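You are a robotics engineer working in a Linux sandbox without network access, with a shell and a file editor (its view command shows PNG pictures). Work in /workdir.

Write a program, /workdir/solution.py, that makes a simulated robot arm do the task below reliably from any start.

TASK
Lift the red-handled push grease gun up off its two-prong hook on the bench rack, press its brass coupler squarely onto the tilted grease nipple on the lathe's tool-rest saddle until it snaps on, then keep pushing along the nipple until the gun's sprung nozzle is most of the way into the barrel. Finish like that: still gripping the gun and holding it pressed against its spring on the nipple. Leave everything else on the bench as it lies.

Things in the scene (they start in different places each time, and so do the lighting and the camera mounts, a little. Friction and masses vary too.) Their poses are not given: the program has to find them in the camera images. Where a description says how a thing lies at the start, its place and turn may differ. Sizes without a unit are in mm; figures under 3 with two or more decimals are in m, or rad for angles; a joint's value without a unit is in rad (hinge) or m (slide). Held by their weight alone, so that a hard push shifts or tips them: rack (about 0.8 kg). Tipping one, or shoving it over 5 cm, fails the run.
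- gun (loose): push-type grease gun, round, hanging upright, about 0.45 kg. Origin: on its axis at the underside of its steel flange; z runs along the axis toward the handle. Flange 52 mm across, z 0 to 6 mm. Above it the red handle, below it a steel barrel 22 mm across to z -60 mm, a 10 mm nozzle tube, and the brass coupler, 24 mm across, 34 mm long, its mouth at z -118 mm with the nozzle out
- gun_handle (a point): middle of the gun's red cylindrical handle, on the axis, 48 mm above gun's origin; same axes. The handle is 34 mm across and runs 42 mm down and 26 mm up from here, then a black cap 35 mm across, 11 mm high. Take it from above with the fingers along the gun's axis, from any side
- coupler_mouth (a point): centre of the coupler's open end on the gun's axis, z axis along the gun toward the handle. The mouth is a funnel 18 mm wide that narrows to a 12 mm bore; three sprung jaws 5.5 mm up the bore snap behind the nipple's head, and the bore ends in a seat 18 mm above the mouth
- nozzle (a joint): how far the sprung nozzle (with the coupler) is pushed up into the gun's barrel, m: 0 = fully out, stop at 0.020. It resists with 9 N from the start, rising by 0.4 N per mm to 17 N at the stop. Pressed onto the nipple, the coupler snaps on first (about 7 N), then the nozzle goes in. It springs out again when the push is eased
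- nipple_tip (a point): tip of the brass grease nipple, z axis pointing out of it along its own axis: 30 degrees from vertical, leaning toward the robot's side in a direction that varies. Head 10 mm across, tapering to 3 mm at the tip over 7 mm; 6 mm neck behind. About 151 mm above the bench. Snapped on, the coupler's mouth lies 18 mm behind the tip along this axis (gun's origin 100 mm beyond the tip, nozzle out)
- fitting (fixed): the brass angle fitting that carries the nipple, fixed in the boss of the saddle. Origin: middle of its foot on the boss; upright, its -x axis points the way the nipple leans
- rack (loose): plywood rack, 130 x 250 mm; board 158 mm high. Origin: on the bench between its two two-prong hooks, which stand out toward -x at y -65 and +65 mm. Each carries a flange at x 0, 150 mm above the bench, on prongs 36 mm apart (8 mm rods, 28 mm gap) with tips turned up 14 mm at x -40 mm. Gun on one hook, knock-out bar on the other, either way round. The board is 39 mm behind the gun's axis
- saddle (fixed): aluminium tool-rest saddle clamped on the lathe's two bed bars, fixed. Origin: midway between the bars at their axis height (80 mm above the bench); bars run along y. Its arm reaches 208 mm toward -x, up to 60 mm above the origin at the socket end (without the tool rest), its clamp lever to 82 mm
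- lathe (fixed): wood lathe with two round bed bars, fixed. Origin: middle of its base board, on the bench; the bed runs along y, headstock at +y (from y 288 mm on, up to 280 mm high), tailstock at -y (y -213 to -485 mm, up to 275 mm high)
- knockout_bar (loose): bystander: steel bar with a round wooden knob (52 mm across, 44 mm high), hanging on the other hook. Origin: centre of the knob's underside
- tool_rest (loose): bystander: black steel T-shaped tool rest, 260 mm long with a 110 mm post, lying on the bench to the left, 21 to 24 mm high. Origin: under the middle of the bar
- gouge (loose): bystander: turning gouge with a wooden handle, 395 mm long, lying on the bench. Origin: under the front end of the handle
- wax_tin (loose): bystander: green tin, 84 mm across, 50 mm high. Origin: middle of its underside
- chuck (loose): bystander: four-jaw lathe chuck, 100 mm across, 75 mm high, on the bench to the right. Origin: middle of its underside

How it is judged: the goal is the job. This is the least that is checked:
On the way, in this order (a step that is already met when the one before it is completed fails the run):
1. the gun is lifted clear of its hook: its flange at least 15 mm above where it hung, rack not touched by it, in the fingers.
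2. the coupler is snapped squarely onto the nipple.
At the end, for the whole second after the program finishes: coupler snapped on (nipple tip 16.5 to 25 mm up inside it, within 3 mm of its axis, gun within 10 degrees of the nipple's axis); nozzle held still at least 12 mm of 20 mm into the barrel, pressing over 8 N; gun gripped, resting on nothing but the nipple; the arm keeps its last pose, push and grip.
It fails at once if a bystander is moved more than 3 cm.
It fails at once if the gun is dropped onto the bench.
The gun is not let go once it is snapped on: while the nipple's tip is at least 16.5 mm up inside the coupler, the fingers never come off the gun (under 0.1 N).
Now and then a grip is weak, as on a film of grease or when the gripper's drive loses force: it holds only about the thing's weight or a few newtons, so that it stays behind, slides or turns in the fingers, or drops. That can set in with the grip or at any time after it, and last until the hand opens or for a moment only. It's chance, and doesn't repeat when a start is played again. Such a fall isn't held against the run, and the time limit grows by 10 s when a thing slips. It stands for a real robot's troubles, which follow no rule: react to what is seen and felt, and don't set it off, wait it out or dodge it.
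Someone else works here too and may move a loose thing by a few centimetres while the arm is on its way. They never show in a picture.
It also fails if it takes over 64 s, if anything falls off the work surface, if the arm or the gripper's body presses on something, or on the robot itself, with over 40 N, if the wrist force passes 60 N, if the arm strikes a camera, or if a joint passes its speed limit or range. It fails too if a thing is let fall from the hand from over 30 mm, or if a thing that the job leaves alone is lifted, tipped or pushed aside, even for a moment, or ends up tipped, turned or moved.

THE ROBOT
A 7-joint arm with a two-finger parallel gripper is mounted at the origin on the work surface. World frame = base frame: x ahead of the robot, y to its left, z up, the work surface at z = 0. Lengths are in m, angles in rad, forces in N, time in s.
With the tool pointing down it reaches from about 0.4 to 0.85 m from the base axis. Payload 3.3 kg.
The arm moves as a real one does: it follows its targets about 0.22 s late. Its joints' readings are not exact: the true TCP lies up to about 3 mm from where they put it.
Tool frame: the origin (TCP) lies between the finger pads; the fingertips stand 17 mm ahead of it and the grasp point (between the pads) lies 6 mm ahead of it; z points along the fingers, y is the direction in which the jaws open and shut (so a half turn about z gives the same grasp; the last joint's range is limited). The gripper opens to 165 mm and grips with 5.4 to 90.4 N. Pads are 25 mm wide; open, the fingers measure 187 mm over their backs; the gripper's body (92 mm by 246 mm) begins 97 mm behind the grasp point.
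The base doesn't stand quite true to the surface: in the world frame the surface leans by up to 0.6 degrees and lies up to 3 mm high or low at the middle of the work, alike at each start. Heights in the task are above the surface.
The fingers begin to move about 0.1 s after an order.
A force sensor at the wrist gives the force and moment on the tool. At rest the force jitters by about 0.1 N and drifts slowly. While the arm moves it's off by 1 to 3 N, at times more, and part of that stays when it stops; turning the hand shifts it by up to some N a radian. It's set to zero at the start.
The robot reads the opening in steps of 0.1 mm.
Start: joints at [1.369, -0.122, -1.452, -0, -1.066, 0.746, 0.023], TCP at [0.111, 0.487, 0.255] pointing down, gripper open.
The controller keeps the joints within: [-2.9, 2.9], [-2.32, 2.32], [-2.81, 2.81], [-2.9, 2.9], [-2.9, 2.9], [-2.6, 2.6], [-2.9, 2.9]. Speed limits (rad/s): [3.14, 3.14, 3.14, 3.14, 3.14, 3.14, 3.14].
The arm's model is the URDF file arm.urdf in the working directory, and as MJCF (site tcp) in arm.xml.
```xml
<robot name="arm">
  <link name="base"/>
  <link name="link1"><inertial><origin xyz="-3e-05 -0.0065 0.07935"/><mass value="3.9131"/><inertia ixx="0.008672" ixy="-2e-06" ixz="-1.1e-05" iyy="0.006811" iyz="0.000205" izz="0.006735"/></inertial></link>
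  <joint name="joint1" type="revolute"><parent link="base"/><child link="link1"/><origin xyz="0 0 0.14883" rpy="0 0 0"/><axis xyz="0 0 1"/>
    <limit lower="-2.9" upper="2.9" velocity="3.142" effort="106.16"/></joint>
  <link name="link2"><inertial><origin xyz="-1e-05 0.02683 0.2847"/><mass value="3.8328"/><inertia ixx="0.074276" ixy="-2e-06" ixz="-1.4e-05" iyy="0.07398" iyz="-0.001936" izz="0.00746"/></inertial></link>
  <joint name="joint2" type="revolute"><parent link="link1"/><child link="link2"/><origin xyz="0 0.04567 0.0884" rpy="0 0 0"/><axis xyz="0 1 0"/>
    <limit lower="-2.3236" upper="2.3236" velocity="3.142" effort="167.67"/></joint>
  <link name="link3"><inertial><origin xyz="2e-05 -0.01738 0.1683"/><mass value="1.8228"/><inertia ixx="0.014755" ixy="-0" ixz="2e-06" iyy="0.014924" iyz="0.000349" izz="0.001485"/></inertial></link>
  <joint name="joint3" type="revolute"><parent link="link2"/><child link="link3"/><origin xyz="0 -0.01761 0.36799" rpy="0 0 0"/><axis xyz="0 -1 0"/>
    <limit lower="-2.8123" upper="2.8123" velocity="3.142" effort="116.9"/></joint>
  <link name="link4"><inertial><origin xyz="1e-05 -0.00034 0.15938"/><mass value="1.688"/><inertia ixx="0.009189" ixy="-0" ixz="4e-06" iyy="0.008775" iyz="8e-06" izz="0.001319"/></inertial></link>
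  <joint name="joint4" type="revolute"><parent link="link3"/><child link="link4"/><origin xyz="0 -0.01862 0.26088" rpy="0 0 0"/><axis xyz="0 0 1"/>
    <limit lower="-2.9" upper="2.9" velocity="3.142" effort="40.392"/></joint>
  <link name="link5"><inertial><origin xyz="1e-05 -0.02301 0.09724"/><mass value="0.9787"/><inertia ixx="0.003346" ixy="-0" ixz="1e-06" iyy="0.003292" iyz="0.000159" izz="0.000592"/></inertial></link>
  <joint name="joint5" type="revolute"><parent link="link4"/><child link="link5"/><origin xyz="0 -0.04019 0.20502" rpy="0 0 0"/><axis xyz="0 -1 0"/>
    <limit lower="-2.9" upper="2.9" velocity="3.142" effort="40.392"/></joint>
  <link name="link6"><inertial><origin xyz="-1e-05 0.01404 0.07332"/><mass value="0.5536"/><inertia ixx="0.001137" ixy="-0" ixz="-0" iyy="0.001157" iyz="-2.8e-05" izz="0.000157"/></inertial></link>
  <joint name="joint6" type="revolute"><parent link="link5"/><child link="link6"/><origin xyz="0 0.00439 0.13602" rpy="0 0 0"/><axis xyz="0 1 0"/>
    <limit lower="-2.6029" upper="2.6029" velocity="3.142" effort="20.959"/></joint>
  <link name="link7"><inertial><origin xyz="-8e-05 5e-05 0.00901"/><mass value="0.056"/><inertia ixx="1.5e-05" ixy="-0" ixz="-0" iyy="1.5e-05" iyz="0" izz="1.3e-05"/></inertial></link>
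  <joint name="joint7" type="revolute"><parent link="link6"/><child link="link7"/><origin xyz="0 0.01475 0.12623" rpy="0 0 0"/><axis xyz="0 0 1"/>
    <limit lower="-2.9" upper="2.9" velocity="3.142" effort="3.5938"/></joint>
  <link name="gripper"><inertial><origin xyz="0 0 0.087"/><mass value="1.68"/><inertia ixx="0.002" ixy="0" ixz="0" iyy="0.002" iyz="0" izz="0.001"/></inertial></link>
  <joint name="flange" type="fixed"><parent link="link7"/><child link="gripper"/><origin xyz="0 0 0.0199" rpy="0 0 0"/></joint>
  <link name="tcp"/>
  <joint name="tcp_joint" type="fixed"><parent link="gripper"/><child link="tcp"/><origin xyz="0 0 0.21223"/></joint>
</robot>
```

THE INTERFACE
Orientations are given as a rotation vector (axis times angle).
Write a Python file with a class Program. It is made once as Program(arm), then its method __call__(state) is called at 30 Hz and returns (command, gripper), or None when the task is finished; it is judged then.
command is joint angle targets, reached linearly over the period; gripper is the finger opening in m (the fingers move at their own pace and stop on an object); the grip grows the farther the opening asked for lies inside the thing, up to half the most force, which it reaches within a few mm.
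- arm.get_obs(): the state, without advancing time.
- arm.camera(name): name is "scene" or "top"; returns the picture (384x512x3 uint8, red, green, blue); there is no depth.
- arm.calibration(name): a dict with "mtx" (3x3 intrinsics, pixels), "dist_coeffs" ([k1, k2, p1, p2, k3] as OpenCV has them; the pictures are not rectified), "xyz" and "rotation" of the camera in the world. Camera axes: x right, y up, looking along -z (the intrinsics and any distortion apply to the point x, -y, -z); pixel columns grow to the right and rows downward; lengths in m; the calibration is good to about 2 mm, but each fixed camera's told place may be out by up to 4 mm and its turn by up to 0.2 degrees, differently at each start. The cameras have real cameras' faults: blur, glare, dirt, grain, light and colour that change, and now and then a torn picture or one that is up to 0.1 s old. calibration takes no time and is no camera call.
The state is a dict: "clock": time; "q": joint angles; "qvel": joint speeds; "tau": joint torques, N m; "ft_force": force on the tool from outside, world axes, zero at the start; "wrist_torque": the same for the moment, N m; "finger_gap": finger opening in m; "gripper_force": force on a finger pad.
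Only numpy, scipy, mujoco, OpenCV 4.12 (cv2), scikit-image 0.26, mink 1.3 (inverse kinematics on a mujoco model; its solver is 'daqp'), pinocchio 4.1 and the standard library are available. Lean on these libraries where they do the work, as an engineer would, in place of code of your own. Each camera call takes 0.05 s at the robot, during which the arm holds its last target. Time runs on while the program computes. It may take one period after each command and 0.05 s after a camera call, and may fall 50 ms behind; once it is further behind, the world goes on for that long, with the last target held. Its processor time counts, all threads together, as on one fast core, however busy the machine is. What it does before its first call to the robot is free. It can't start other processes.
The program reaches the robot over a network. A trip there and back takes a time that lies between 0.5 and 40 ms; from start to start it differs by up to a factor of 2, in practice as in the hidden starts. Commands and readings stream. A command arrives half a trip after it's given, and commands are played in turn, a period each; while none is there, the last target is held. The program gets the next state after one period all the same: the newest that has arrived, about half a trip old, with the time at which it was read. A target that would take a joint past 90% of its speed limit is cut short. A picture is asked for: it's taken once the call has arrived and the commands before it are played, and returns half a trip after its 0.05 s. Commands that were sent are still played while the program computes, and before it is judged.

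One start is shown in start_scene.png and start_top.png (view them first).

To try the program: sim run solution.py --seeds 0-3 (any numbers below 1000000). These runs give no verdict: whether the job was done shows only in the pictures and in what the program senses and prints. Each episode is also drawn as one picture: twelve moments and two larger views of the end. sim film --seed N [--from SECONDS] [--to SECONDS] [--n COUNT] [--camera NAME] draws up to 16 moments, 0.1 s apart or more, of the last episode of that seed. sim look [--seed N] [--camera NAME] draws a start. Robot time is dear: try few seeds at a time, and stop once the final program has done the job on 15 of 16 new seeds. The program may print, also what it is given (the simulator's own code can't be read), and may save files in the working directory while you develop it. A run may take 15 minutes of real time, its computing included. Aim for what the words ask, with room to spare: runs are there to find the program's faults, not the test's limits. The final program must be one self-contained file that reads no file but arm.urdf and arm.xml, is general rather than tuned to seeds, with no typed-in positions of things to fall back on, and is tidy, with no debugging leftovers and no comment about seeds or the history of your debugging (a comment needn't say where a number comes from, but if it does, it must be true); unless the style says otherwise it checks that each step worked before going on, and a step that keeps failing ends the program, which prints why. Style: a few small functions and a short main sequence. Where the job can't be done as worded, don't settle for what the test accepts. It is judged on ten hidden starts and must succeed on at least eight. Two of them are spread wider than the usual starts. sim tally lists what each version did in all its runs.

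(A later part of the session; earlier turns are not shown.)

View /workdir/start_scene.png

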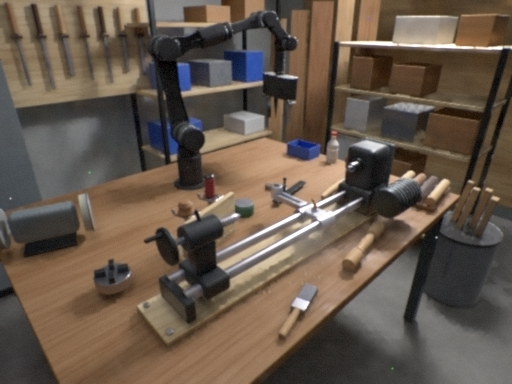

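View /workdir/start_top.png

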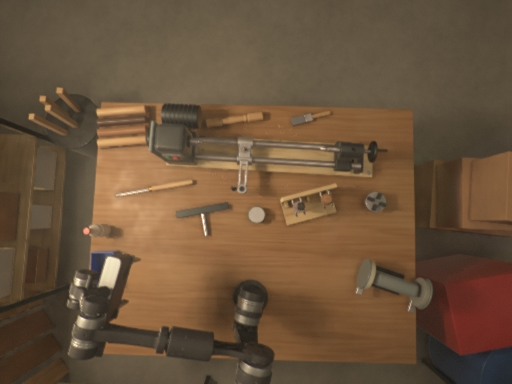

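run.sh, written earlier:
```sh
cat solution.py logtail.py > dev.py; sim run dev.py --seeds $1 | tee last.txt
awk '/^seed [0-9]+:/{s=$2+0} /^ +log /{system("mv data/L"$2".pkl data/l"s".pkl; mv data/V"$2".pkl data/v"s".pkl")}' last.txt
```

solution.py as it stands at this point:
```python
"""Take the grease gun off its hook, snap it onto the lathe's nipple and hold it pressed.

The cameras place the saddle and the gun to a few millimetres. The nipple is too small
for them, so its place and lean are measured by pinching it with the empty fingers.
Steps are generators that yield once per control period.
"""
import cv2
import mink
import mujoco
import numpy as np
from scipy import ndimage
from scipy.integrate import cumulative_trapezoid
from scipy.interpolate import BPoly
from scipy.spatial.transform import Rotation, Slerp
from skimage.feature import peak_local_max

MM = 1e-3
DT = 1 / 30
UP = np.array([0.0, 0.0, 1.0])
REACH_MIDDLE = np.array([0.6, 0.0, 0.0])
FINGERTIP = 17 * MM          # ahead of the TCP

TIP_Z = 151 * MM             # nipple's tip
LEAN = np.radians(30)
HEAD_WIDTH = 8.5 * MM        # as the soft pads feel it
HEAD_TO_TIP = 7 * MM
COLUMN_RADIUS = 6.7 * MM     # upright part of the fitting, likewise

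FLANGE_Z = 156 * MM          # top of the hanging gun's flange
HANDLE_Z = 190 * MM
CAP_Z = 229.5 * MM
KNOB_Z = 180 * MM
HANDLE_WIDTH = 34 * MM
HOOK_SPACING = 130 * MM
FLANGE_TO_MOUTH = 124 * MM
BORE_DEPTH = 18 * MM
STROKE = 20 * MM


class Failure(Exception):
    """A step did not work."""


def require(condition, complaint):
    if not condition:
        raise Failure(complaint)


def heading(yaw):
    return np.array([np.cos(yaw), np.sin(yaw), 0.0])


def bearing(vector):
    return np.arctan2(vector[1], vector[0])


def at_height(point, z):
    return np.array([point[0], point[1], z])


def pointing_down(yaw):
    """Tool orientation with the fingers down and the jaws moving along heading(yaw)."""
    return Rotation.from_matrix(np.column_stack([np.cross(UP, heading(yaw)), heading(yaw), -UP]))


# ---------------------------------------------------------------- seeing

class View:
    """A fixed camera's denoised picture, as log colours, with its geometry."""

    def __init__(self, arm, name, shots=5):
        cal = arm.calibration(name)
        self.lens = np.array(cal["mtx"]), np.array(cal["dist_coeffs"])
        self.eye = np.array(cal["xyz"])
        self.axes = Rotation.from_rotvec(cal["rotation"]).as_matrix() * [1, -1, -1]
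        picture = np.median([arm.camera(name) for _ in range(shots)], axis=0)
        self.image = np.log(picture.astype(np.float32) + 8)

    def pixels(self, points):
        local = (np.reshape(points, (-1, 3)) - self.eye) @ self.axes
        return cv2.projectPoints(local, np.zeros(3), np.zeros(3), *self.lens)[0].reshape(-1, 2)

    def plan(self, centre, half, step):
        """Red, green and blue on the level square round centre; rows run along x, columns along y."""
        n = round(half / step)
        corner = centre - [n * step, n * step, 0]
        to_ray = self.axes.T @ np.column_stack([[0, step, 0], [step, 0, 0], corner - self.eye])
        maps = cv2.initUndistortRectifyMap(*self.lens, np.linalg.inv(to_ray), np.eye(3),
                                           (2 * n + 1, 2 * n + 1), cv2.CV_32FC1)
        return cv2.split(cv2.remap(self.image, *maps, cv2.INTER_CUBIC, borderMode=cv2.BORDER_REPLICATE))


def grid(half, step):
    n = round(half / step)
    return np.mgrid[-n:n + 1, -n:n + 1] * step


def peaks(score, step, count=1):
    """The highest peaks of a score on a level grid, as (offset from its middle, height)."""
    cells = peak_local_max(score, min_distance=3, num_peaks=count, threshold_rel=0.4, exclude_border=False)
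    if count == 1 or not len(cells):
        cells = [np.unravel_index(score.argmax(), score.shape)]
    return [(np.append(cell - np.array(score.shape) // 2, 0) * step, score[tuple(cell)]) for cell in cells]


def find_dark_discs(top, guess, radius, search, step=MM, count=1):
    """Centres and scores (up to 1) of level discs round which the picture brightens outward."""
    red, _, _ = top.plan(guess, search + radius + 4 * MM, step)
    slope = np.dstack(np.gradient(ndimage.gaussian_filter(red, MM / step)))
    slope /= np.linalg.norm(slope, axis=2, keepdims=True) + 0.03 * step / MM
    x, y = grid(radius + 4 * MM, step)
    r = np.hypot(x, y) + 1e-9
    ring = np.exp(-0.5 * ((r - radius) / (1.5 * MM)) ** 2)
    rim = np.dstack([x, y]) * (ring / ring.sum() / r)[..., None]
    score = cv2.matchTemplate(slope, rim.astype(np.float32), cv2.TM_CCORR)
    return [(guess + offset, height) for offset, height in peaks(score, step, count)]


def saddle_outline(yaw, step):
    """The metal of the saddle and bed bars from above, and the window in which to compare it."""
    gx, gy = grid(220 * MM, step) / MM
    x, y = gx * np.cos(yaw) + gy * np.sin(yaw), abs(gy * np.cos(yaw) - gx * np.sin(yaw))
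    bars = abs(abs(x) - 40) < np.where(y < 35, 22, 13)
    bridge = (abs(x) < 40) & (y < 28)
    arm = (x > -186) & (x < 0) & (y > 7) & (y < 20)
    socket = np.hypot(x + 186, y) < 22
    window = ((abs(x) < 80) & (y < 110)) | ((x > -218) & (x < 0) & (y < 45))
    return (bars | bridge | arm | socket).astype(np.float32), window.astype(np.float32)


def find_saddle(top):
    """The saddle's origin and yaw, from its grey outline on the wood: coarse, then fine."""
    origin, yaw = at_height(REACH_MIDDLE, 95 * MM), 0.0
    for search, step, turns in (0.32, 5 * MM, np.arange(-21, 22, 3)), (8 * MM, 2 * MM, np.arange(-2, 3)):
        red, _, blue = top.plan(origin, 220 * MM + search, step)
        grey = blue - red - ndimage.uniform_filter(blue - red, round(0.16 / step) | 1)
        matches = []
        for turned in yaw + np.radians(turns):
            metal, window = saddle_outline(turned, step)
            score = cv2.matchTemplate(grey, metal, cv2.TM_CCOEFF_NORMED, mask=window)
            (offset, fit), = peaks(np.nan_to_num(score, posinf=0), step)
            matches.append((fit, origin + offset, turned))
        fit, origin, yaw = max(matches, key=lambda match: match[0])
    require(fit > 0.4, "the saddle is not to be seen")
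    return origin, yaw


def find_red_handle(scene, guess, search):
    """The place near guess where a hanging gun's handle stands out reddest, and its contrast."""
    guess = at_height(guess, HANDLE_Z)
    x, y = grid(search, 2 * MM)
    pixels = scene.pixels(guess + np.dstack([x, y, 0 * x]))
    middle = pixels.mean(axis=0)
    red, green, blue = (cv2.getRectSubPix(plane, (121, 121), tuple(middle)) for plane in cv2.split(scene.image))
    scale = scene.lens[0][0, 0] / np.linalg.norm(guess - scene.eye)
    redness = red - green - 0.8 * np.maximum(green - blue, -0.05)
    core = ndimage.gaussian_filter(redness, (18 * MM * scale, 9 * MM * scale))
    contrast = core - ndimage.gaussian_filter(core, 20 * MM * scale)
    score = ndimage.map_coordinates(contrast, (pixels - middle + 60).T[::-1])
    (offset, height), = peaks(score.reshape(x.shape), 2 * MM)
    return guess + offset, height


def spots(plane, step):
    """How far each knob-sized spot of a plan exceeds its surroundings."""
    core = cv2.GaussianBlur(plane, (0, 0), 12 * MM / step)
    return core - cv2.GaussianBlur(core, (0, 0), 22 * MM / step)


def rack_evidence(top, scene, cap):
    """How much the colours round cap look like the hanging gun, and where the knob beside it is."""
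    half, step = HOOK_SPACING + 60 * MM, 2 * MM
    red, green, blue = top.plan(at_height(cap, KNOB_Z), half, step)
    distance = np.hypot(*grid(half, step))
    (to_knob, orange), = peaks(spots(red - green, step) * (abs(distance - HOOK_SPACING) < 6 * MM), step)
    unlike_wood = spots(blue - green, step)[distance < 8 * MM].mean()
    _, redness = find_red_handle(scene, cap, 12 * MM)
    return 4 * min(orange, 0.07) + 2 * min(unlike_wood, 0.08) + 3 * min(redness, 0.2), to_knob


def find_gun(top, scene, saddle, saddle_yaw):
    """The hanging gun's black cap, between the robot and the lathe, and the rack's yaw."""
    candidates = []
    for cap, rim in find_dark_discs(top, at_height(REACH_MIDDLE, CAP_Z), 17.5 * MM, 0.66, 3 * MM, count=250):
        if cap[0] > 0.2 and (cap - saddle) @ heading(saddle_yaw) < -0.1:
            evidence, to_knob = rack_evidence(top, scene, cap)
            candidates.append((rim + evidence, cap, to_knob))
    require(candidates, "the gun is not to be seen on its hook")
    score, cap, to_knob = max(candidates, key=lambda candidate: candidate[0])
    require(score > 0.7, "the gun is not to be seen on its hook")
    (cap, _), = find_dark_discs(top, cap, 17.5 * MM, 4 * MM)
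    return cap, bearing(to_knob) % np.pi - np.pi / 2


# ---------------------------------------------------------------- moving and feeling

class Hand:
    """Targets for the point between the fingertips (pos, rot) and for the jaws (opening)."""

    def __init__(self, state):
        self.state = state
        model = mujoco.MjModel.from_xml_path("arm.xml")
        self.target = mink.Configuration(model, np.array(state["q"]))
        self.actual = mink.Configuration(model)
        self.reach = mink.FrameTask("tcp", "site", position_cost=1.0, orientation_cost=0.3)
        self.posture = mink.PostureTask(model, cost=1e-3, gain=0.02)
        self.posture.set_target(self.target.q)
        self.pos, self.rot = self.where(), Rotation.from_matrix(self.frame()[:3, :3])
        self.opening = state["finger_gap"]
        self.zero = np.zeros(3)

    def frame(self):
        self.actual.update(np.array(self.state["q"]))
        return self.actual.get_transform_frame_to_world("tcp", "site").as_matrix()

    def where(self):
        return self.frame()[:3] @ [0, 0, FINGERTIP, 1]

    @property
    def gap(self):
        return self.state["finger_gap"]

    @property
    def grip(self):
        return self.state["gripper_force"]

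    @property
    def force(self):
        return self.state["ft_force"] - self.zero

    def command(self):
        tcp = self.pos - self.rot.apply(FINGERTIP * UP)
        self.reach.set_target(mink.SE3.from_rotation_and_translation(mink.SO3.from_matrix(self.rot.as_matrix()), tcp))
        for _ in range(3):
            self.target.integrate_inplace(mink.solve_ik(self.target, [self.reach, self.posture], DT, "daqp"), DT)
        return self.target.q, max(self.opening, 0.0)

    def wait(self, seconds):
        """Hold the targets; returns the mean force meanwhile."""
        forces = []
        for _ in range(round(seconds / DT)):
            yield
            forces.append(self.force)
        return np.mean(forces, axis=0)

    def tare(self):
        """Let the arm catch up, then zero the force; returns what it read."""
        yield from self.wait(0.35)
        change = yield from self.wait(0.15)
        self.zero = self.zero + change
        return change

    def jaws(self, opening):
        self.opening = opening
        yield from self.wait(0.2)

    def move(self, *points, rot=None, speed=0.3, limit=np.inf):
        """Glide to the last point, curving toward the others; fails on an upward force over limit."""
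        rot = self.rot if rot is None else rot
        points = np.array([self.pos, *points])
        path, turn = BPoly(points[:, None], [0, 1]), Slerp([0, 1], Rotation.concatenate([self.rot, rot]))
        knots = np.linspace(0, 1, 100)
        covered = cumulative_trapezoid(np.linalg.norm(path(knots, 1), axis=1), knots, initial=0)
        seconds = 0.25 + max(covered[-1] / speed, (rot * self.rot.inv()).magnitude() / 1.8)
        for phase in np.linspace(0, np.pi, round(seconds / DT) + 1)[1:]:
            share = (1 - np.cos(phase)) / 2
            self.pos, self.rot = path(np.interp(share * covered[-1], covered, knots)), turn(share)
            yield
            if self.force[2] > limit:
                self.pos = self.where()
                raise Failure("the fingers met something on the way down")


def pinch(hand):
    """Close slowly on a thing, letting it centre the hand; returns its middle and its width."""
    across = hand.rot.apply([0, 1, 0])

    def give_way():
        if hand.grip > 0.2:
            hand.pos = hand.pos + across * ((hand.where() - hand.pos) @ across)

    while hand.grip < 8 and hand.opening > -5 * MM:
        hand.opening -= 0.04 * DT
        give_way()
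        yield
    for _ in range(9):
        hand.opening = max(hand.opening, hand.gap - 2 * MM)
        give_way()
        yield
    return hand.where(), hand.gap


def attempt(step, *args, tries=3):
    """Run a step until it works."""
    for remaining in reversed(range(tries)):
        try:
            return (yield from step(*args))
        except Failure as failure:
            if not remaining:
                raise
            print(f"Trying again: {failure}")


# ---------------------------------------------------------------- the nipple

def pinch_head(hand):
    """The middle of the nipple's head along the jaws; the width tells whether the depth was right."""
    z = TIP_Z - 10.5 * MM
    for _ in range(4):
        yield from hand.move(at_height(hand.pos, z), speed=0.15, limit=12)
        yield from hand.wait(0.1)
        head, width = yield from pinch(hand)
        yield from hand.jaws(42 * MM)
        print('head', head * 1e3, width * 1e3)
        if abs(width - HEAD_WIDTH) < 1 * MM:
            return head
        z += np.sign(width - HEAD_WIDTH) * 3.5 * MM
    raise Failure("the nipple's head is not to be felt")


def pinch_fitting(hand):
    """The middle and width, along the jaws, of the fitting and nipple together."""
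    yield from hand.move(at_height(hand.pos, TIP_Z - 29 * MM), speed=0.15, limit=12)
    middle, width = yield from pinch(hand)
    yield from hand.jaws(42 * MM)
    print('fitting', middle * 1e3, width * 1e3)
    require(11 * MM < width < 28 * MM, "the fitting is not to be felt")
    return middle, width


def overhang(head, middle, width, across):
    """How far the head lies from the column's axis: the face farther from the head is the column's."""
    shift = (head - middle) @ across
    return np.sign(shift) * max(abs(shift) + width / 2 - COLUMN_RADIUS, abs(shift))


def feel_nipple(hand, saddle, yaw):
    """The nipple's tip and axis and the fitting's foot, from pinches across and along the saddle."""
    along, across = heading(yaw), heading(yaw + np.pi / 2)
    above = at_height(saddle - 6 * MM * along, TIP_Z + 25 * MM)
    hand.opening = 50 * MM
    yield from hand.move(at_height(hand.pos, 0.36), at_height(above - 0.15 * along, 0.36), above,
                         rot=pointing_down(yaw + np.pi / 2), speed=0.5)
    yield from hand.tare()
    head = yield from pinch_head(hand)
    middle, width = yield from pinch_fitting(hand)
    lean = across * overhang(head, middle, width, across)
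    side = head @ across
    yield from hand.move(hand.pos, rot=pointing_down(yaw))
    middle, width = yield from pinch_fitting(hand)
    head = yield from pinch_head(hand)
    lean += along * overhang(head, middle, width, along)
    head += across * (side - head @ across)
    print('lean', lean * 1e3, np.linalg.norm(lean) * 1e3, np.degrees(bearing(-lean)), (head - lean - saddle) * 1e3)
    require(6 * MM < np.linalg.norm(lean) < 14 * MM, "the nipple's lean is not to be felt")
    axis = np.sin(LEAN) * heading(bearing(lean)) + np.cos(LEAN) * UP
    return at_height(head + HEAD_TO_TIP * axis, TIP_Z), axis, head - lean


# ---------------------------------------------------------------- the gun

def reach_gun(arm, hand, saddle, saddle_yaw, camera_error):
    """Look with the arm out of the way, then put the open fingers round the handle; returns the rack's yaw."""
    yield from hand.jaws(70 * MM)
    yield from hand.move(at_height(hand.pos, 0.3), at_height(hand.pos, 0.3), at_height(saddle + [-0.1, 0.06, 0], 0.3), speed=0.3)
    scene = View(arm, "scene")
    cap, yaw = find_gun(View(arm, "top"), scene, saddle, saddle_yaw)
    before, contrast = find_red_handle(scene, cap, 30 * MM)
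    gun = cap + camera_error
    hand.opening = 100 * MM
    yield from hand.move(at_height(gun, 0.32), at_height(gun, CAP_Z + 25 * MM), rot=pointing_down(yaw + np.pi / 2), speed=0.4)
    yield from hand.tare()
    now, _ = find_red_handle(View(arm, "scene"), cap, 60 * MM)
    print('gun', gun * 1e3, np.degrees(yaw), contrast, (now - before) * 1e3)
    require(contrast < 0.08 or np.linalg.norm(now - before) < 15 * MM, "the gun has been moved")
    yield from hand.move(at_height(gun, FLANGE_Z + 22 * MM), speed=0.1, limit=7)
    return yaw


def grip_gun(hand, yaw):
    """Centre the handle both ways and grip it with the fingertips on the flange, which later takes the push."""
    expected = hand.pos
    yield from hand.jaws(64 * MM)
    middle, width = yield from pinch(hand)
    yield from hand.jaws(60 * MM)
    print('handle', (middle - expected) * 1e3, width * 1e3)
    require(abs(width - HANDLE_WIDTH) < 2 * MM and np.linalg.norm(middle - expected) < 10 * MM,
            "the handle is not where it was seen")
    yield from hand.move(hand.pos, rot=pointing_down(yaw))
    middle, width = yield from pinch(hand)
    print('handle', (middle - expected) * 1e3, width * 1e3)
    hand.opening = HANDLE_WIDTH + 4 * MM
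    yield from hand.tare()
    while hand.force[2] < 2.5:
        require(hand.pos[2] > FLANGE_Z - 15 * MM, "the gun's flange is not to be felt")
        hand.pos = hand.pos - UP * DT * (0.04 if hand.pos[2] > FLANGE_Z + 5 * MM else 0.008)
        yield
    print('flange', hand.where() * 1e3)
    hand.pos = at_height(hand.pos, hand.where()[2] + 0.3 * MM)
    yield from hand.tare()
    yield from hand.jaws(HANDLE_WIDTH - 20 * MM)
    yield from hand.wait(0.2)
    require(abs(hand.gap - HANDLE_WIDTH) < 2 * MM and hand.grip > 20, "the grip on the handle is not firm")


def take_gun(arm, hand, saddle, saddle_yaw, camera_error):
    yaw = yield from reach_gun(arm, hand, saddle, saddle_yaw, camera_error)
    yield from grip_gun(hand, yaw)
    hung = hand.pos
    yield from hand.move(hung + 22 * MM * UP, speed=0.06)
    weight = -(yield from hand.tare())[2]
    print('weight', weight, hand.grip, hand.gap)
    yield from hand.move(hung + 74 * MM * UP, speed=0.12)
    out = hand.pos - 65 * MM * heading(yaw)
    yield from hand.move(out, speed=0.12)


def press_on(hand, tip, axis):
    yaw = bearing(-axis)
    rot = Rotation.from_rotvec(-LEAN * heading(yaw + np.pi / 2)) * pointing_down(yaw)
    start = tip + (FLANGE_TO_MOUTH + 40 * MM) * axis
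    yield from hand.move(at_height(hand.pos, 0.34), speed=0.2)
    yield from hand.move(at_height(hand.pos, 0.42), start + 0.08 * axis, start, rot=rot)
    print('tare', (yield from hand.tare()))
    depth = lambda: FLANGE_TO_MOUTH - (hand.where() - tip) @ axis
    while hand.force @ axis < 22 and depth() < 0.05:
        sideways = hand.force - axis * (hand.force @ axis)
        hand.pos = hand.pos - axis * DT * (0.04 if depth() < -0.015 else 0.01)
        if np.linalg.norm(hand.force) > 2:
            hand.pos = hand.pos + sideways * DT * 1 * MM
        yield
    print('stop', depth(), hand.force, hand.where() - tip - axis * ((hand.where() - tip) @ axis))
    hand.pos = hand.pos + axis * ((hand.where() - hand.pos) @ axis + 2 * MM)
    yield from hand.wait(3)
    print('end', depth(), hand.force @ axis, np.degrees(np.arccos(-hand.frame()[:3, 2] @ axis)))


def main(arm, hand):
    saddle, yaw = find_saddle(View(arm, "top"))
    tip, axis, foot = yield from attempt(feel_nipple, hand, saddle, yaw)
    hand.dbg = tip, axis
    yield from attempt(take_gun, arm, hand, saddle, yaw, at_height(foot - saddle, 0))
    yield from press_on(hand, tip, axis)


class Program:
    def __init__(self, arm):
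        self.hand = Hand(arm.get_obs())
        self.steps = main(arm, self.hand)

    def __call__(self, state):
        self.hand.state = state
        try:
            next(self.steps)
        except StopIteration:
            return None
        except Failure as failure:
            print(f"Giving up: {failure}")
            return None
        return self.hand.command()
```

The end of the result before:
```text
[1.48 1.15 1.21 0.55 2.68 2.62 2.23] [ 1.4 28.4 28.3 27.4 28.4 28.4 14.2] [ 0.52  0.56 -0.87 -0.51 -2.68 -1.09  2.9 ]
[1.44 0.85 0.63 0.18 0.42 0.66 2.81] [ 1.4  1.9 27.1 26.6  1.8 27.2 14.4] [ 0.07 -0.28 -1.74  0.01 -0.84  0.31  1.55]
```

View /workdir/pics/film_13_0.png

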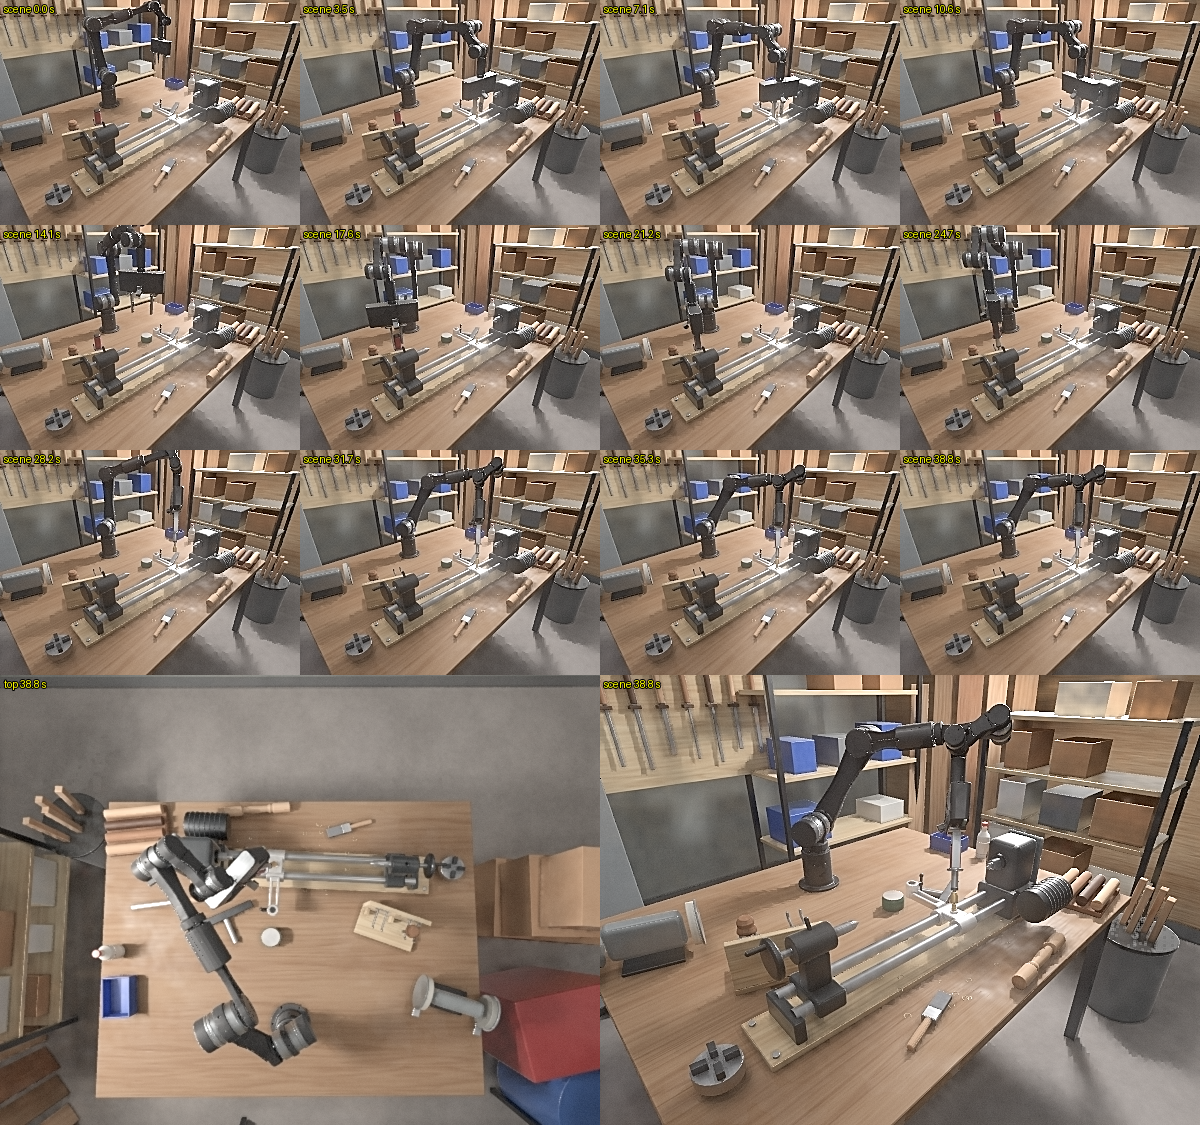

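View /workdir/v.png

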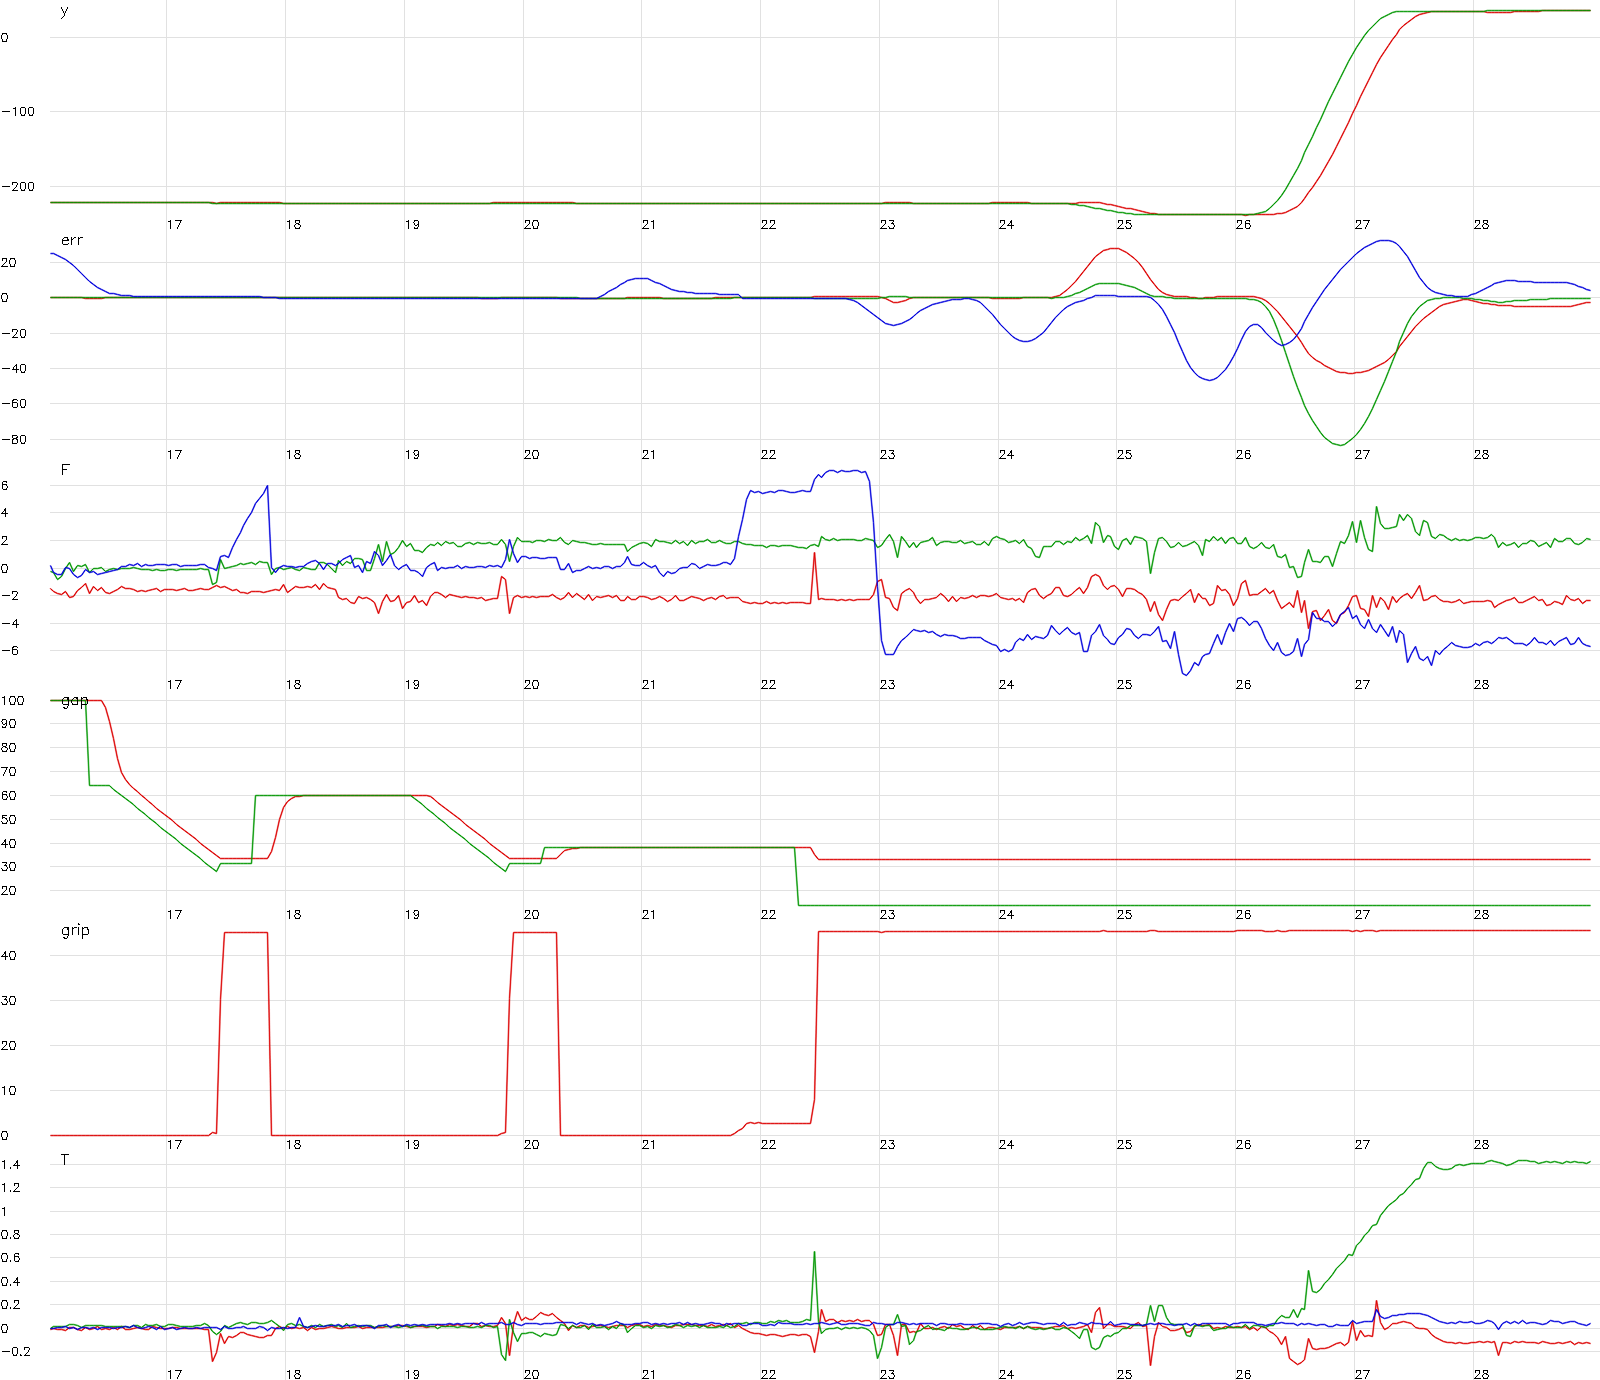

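```bash
cd /workdir; python - <<'E'
s=open('solution.py').read()
s=s.replace("import Rotation, Slerp","import Rotation").replace("HEAD_WIDTH = 8.5","HEAD_WIDTH = 8.4")
a=s.index('# ---------------------------------------------------------------- moving')
s=s[:a]+'''# ---------------------------------------------------------------- moving and feeling

class Hand:
    """The hand's senses and targets: pos of the point between the fingertips, opening,
    yaw of the jaws' travel, and a tilt (rotation vector) away from pointing down."""

    def __init__(self, state):
        self.state = state
        model = mujoco.MjModel.from_xml_path("arm.xml")
        self.target = mink.Configuration(model, np.array(state["q"]))
        self.actual = mink.Configuration(model)
        self.reach = mink.FrameTask("tcp", "site", position_cost=1.0, orientation_cost=0.3)
        self.posture = mink.PostureTask(model, cost=1e-3, gain=0.02)
        self.posture.set_target(self.target.q)
        self.pos, self.yaw, self.tilt = self.where(), bearing(self.frame()[:3, 1]), np.zeros(3)
        self.opening = self.gap
        self.zero = np.zeros(3)

    def frame(self):
        self.actual.update(np.array(self.state["q"]))
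        return self.actual.get_transform_frame_to_world("tcp", "site").as_matrix()

    def where(self):
        return self.frame()[:3] @ [0, 0, FINGERTIP, 1]

    @property
    def gap(self):
        return self.state["finger_gap"]

    @property
    def grip(self):
        return self.state["gripper_force"]

    @property
    def force(self):
        return self.state["ft_force"] - self.zero

    def command(self):
        rot = Rotation.from_rotvec(self.tilt) * pointing_down(self.yaw)
        tcp = self.pos - rot.apply(FINGERTIP * UP)
        self.reach.set_target(mink.SE3.from_rotation_and_translation(mink.SO3.from_matrix(rot.as_matrix()), tcp))
        for _ in range(3):
            self.target.integrate_inplace(mink.solve_ik(self.target, [self.reach, self.posture], DT, "daqp"), DT)
        return self.target.q, max(self.opening, 0.0)

    def same_grasp(self, yaw, wrist):
        """Of yaw and its half turns, the nearest that keeps the last joint well within range with the wrist there."""
        yaws = yaw + np.pi * np.arange(-2, 3)
        yaws = yaws[abs(bearing(wrist) + np.pi / 2 - yaws) < 2.2]
        return yaws[abs(yaws - self.yaw).argmin()]

    def wait(self, seconds):
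        """Hold the targets; returns the mean force meanwhile."""
        forces = []
        for _ in range(round(seconds / DT)):
            yield
            forces.append(self.force)
        return np.mean(forces, axis=0)

    def settle(self):
        """Let the arm catch up; returns the force at rest."""
        yield from self.wait(0.3)
        return (yield from self.wait(0.15))

    def tare(self):
        self.zero = self.zero + (yield from self.settle())

    def jaws(self, opening):
        self.opening = opening
        yield from self.wait(0.25)

    def move(self, *points, yaw=None, tilt=None, speed=0.3, check=None):
        """Glide to the last point, curving toward the others, and call check(self) all the way."""
        path, knots = BPoly(np.array([self.pos, *points])[:, None], [0, 1]), np.linspace(0, 1, 100)
        covered = cumulative_trapezoid(np.linalg.norm(path(knots, 1), axis=1), knots, initial=0)
        first_yaw, first_tilt = self.yaw, self.tilt
        turn = 0 if yaw is None else yaw - first_yaw
        tip = 0 if tilt is None else tilt - first_tilt
        seconds = 0.25 + max(covered[-1] / speed, abs(turn) / 1.5, np.linalg.norm(tip) / 0.4,
                             abs(turn + bearing(self.pos) - bearing(points[-1])) / 1.4)
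        for phase in np.linspace(0, np.pi, round(seconds / DT) + 1)[1:]:
            share = (1 - np.cos(phase)) / 2
            self.pos = path(np.interp(share * covered[-1], covered, knots))
            self.yaw, self.tilt = first_yaw + share * turn, first_tilt + share * tip
            yield
            if check:
                check(self)


def touches_nothing(hand):
    if hand.grip > 1.5 or hand.force[2] > 8:
        hand.pos = hand.where()
        raise Failure("the hand met something on its way")


def has_gun(hand):
    require(hand.gap > HANDLE_WIDTH - 5 * MM, "the gun has slipped out of the fingers")


def holds_firmly(hand):
    """The cap is wider than the handle, so the gap shows when the gun has slid down to it."""
    require(hand.grip > 20 and -2 * MM < hand.gap - HANDLE_WIDTH < 0, "the grip on the handle is not firm")


def give_way(hand):
    """Let whatever touches a pad push the hand along the jaws' travel."""
    if hand.grip > 0.2:
        travel = heading(hand.yaw)
        hand.pos = hand.pos + travel * ((hand.where() - hand.pos) @ travel)


def close_round(hand, narrowest=-5 * MM):
    """Close slowly round a thing, letting it centre the hand; returns the hand's place and the gap."""
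    while hand.grip < 8 and hand.opening > narrowest:
        hand.opening = max(hand.opening - 0.04 * DT, narrowest)
        give_way(hand)
        yield
    for _ in range(9):
        if hand.grip > 8:
            hand.opening = max(hand.opening, hand.gap - 1 * MM)
        give_way(hand)
        yield
    return hand.where(), hand.gap


def attempt(step, *args, tries=3):
    """Run a step until it works."""
    for remaining in reversed(range(tries)):
        try:
            return (yield from step(*args))
        except Failure as failure:
            if not remaining:
                raise
            print(f"Trying again: {failure}")


# ---------------------------------------------------------------- the nipple

def pinch_at(hand, z):
    yield from hand.move(at_height(hand.pos, z), speed=0.12, check=touches_nothing)
    middle, width = yield from close_round(hand)
    yield from hand.jaws(42 * MM)
    print('pinch', middle * 1e3, width * 1e3)  # DBG
    return middle, width


def pinch_head(hand):
    """The middle of the nipple's head along the jaws' travel; the width tells whether the depth was right."""
    z = TIP_Z - 10.5 * MM
    for _ in range(4):
        head, width = yield from pinch_at(hand, z)
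        if abs(width - HEAD_WIDTH) < 1 * MM:
            return head
        z += np.sign(width - HEAD_WIDTH) * 3.5 * MM
    raise Failure("the nipple's head is not to be felt")


def feel_overhang(hand):
    """Along the jaws' travel, the coordinates of the nipple's head and of the fitting's column."""
    travel = heading(hand.yaw)
    middle, width = yield from pinch_at(hand, TIP_Z - 29 * MM)
    require(11 * MM < width < 24 * MM, "the fitting is not to be felt")
    middle, head = middle @ travel, (yield from pinch_head(hand)) @ travel
    # The deep pinch spans head and column, and the pad farther from the head lies on the column.
    return head, middle + np.sign(middle - head) * max(width / 2 - COLUMN_RADIUS, 0)


def feel_nipple(hand, saddle, yaw):
    """The nipple's tip and axis and the fitting's foot, from pinches across and along the saddle."""
    above = at_height(saddle - 4 * MM * heading(yaw), TIP_Z + 20 * MM)
    hand.opening = 52 * MM
    yield from hand.move(at_height(hand.pos, 0.32), at_height(above - 0.2 * heading(yaw), 0.32), above,
                         yaw=yaw + np.pi / 2, speed=0.45)
    yield from hand.tare()
    head, foot = np.zeros(3), np.zeros(3)
    for turned in yaw + np.pi / 2, yaw:
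        yield from hand.move(hand.pos, yaw=turned)
        head_part, foot_part = yield from feel_overhang(hand)
        head += head_part * heading(turned)
        foot += foot_part * heading(turned)
    print('lean', np.linalg.norm(head - foot) * 1e3, np.degrees(bearing(foot - head) - yaw), (foot - saddle) * 1e3)  # DBG
    require(6.5 * MM < np.linalg.norm(head - foot) < 12 * MM, "the nipple's lean is not to be felt")
    axis = np.sin(LEAN) * heading(bearing(head - foot)) + np.cos(LEAN) * UP
    return at_height(head + HEAD_TO_TIP * axis, TIP_Z), axis, foot


# ---------------------------------------------------------------- the rack

def reach_gun(arm, hand, saddle, saddle_yaw, camera_error):
    """Look with the arm out of the way, then put the open fingers round the handle; returns the rack's yaw."""
    yield from hand.jaws(max(hand.gap, 60 * MM))
    risen = at_height(hand.pos, 0.3)
    yield from hand.move(risen, risen, risen, at_height(saddle + [-0.1, 0.06, 0], 0.3), yaw=np.pi / 2)
    scene = View(arm, "scene")
    cap, yaw = find_gun(View(arm, "top"), scene, saddle, saddle_yaw)
    before, contrast = find_red_handle(scene, cap, 30 * MM)
    gun = cap + camera_error
    hand.opening = 100 * MM
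    yield from hand.move(at_height(gun, 0.32), at_height(gun, CAP_Z + 25 * MM),
                         yaw=hand.same_grasp(yaw + np.pi / 2, gun), speed=0.4)
    yield from hand.tare()
    now, _ = find_red_handle(View(arm, "scene"), cap, 60 * MM)
    print('gun', gun * 1e3, np.degrees(yaw), contrast, _, (now - before) * 1e3)  # DBG
    require(contrast < 0.1 or np.linalg.norm(now - before) < 15 * MM, "the gun has been moved")
    yield from hand.move(at_height(gun, FLANGE_Z + 22 * MM), speed=0.08, check=touches_nothing)
    yield from hand.jaws(66 * MM)
    middle, _ = yield from close_round(hand, HANDLE_WIDTH + 2 * MM)
    yield from hand.jaws(60 * MM)
    print('cage', (middle - gun)[:2] * 1e3)  # DBG
    require(np.linalg.norm((middle - gun)[:2]) < 8 * MM, "the handle is not where it was seen")
    yield from hand.move(hand.pos, yaw=hand.same_grasp(yaw, gun), check=touches_nothing)
    return yaw


def grip_gun(hand):
    """Grip the handle with the fingertips on the flange, which later takes the push."""
    yield from close_round(hand, HANDLE_WIDTH + 4 * MM)
    yield from hand.tare()
    while hand.force[2] < 2:
        require(hand.pos[2] > FLANGE_Z - 12 * MM, "the gun's flange is not to be felt")
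        hand.pos = hand.pos - UP * DT * (0.04 if hand.pos[2] > FLANGE_Z + 5 * MM else 0.008)
        yield
    hand.pos = at_height(hand.pos, hand.where()[2] + 0.5 * MM)
    print('flange', hand.where()[2] * 1e3)  # DBG
    require(hand.pos[2] < FLANGE_Z + 8 * MM, "the fingers stopped above the flange")
    yield from hand.jaws(HANDLE_WIDTH - 20 * MM)
    yield from hand.wait(0.15)


def set_on_hook(hand, hook):
    """Lower the gun until the prongs carry it, and let go."""
    while hand.pos[2] > hook[2] and hand.force[2] < 3 and hand.gap > HANDLE_WIDTH - 5 * MM:
        hand.pos = hand.pos - UP * DT * 0.03
        yield
    hand.pos = at_height(hook, hand.where()[2])
    yield from hand.wait(0.2)
    yield from hand.jaws(HANDLE_WIDTH + 8 * MM)
    yield from hand.move(hand.pos + 10 * MM * UP)


def lift_gun(hand):
    """Grip the gun and lift it until its thin tube is between the prongs; returns where the hand took it."""
    yield from grip_gun(hand)
    hook = hand.pos
    try:
        yield from hand.move(hook + LIFT * UP, speed=0.08, check=holds_firmly)
        weight = -(yield from hand.settle())[2]
        print('weight', weight, hand.grip, hand.gap)  # DBG
        holds_firmly(hand)
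        require(2.5 < weight < 8, "the hand does not carry the gun's weight")
    except Failure:
        yield from set_on_hook(hand, hook)
        raise
    return hook


def off_hook(hook, rack_yaw):
    return hook + LIFT * UP - 65 * MM * heading(rack_yaw)


def hang_gun(hand, hook, rack_yaw):
    """Bring the gun back onto its hook, where it hangs straight again."""
    out = off_hook(hook, rack_yaw)
    yield from hand.move(at_height(hand.pos, CARRY_Z), at_height(out, CARRY_Z), yaw=hand.same_grasp(rack_yaw, hook),
                         tilt=np.zeros(3), check=has_gun)
    yield from hand.move(out, speed=0.2, check=has_gun)
    yield from hand.move(hook + LIFT * UP, speed=0.1, check=has_gun)
    yield from hand.tare()
    yield from set_on_hook(hand, hook)


# ---------------------------------------------------------------- greasing

def carry_to_nipple(hand, out, tip, axis):
    """Line the gun up above the nipple, lying on the lower finger, with room for it to have slid down."""
    start, yaw = tip + (FLANGE_TO_MOUTH + STAND_OFF) * axis, bearing(-axis)
    yield from hand.move(out, speed=0.12, check=has_gun)
    risen = at_height(out, CARRY_Z + 30 * MM)
    yield from hand.move(risen, risen, risen, start + 60 * MM * axis, start, check=has_gun,
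                         yaw=hand.same_grasp(yaw, tip + 0.5 * axis), tilt=-LEAN * heading(yaw + np.pi / 2))
    yield from hand.tare()


def press_on(hand, tip, axis):
    """Push along the nipple to the nozzle's stop, then ease back onto the spring. Withdraws if that fails."""
    def depth():
        return FLANGE_TO_MOUTH - (hand.where() - tip) @ axis

    start, pushes, speed = hand.pos, [0.0], 0.05
    try:
        while pushes[-1] < 21:
            has_gun(hand)
            sideways = hand.force - axis * (hand.force @ axis)
            require(depth() < BORE_DEPTH + STROKE + 8 * MM and np.linalg.norm(sideways) < 15,
                    "the coupler missed the nipple")
            touching = np.linalg.norm(hand.force) > 3
            if touching or depth() > -15 * MM:
                speed = 0.01
            hand.pos = hand.pos + DT * (touching * sideways * MM - speed * axis)
            yield
            pushes.append(hand.force @ axis if speed < 0.05 else 0.0)
        stop, pull = depth(), -ndimage.uniform_filter1d(pushes, 5).min()
        print('stop', stop * 1e3, 'pull', pull, np.cross(hand.where() - tip, axis) * 1e3)  # DBG
        # The jaws pull the coupler on as they snap; that tells even if the gun has slid in the fingers.
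        require(stop > BORE_DEPTH + STROKE - 5 * MM or pull > 1.2, "the coupler did not snap on")
    except Failure:
        yield from hand.move(start, speed=0.06)
        raise
    yield from hand.move(hand.pos + axis * ((hand.where() - hand.pos) @ axis + 2 * MM))
    yield from hand.wait(0.5)
    push = (yield from hand.settle()) @ axis
    return STROKE - (stop - depth()), push


def grease(arm, hand, saddle, saddle_yaw, tip, axis, foot):
    """Fetch the gun and press it on; if that fails, hang it up again for a fresh grip."""
    rack_yaw = yield from reach_gun(arm, hand, saddle, saddle_yaw, at_height(foot - saddle, 0))
    hook = yield from attempt(lift_gun, hand, tries=2)
    yield from carry_to_nipple(hand, off_hook(hook, rack_yaw), tip, axis)
    try:
        return (yield from press_on(hand, tip, axis))
    except Failure:
        yield from hang_gun(hand, hook, rack_yaw)
        raise


def main(arm, hand):
    saddle, yaw = find_saddle(View(arm, "top"))
    tip, axis, foot = yield from attempt(feel_nipple, hand, saddle, yaw)
    hand.dbg = tip, axis  # DBG
    stroke, push = yield from attempt(grease, arm, hand, saddle, yaw, tip, axis, foot)
    has_gun(hand)
    require(stroke > 14 * MM and push > 13, "the nozzle did not stay in")
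    print(f"Done: holding the nozzle {stroke / MM:.1f} mm in with {push:.1f} N")


'''+s[s.index('class Program'):]
s=s.replace("STROKE = 20 * MM\n","""STROKE = 20 * MM

LIFT = 74 * MM
CARRY_Z = 380 * MM
STAND_OFF = 70 * MM
""")
open('solution.py','w').write(s)
E
cat > tk.py <<'E'
# offline kinematic sweep of the free-space moves
from solution import *
rng=np.random.default_rng(0); W=[]
for k in range(120):
    st={'q':np.array([1.369,-0.122,-1.452,0,-1.066,0.746,0.023]),'finger_gap':.0333,'gripper_force':45,'ft_force':np.zeros(3)}
    h=Hand(st); Q=[]; E=[]
    def run(g):
        for _ in g: st['q']=h.command()[0]; Q.append(st['q']); E.append(np.linalg.norm(h.where()-h.pos))
    s=np.array([rng.uniform(.54,.74),rng.uniform(-.07,.2),.151]); g=np.array([s[0]-rng.uniform(.19,.25),rng.uniform(-.53,-.17),.156]); ry=rng.uniform(-.8,.8); az=rng.uniform(-1.15,1.15)
    ax=-.5*heading(az)+.866*UP; ab=at_height(s,.171)
    run(h.move(at_height(h.pos,.32),at_height(ab-[.2,0,0],.32),ab,yaw=np.pi/2,speed=.45)); run(h.move(at_height(s,.14),yaw=0))
    r=at_height(h.pos,.3); run(h.move(r,r,r,at_height(s+[-.1,.06,0],.3),yaw=np.pi/2))
    run(h.move(at_height(g,.32),at_height(g,.255),yaw=h.same_grasp(ry+np.pi/2,g),speed=.4)); run(h.move(g,yaw=h.same_grasp(ry,g))); run(h.move(g+LIFT*UP))
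    run(carry_to_nipple(h,off_hook(g,ry),s,ax)); p=h.pos; run(h.move(s+.086*ax,speed=.1)); run(h.move(p,speed=.1)); run(hang_gun(h,g,ry))
    Q=np.array(Q); W.append(np.r_[abs(Q).max(0),abs(np.diff(Q,axis=0)).max(0)*30,max(E)*1e3])
print(np.max(W,0).round(2))
E
python tk.py; bash run.sh 2-5
```

```text
[1.37 0.76 1.98 0.55 1.3  1.33 2.25 2.14 0.97 0.96 0.75 0.46 0.89 2.12
 0.  ]
seed 2: ran (37.26 s, 0.5 s of it while the program computed)
  peaks (forces smoothed over 0.04 s; joint_speed as a share of its limit): {'wrist_N': 23.38, 'joint_speed': 0.56}
  printed:
    pinch [603.95 -11.05 122.01] 15.008000000000001
    pinch [603.96  -7.28 140.46] 8.512
    pinch [600.13  -7.17 121.18] 18.256
    pinch [594.94  -6.97 140.66] 8.512
    lean 8.896381430891081 -30.938026921035032 [ -5.6  -3.8 -95. ]
    gun [ 405.4 -286.8  229.5] 13.828650972280156 0.27868557 0.28118625 [0. 0. 0.]
    cage [-0.51  1.7 ]
    flange 156.25711198072884
    weight 4.107664600995862 45.34290084795026 0.033264
    stop 37.92678606294766 pull 1.3563069534476735 [ 0.44 -0.11  0.25]
    Done: holding the nozzle 17.7 mm in with 16.9 N
    log 3667699
seed 3: ran (36.97 s, 0.47 s of it while the program computed)
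  peaks (forces smoothed over 0.04 s; joint_speed as a share of its limit): {'wrist_N': 21.02, 'joint_speed': 0.55}
  printed:
    pinch [693.36  -7.78 122.05] 13.104
    pinch [692.79  -7.91 140.45] 8.4
    pinch [693.93  -7.71 122.17] 19.712
    pinch [687.9   -7.93 140.77] 8.512
    lean 9.184096630498138 0.7107553686222253 [  0.08  -1.72 -95.  ]
    gun [ 460.08 -286.72  229.5 ] -11.129189289611189 0.30091882 0.29555675 [-4.  2.  0.]
    cage [0.66 1.87]
    flange 156.6728925322164
    weight 4.383024188925011 45.32852004896455 0.033264
    stop 37.408401077101345 pull 2.873985664820975 [-0.25 -0.28 -0.15]
    Done: holding the nozzle 17.1 mm in with 16.7 N
    log 3800248
seed 4: ran (37.55 s, 0.44 s of it while the program computed)
  peaks (forces smoothed over 0.04 s; joint_speed as a share of its limit): {'wrist_N': 21.02, 'joint_speed': 0.56}
  printed:
    pinch [706.1   39.31 121.94] 13.104
    pinch [705.7   39.56 140.44] 8.4
    pinch [712.48  38.56 122.82] 19.712
    pinch [706.49  39.   140.82] 8.512
    lean 9.168669775403126 -1.4142222333962353 [  5.66  -1.19 -95.  ]
    gun [ 494.66 -372.19  229.5 ] -8.488943880504706 0.32543746 0.33555916 [-4.  2.  0.]
    cage [0.03 0.01]
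    flange 157.33498111484477
    weight 4.775952576975183 45.36582058280146 0.033264
    stop 37.48836835148749 pull 2.1482909052045582 [0.52 0.13 0.29]
    Done: holding the nozzle 17.3 mm in with 16.5 N
    log 3577330
seed 5: ran (37.15 s, 0.52 s of it while the program computed)
  peaks (forces smoothed over 0.04 s; joint_speed as a share of its limit): {'wrist_N': 21.53, 'joint_speed': 0.56}
  printed:
    pinch [668.46  89.81 122.06] 13.664
    pinch [667.41  92.94 140.53] 8.4
    pinch [672.17  92.78 122.11] 19.040000000000003
    pinch [666.58  92.69 140.79] 8.4
    lean 9.00161947021765 -20.980924946965033 [  2.87  -0.55 -95.  ]
    gun [ 474.87 -176.55  229.5 ] 32.98852161363455 0.3808336 0.4012254 [0. 0. 0.]
    cage [ 0.15 -0.08]
    flange 156.03139429252923
    weight 5.569821349868267 45.465993081938905 0.033264
    stop 37.956330424449554 pull 2.3628044456451542 [0.41 0.02 0.21]
    Done: holding the nozzle 17.9 mm in with 16.8 N
    log 3660714
seed 2 drawn, picture: /workdir/pics/film_17_2.png
seed 3 drawn, picture: /workdir/pics/film_17_3.png
seed 4 drawn, picture: /workdir/pics/film_17_4.png
seed 5 drawn, picture: /workdir/pics/film_17_5.png
4 run
```

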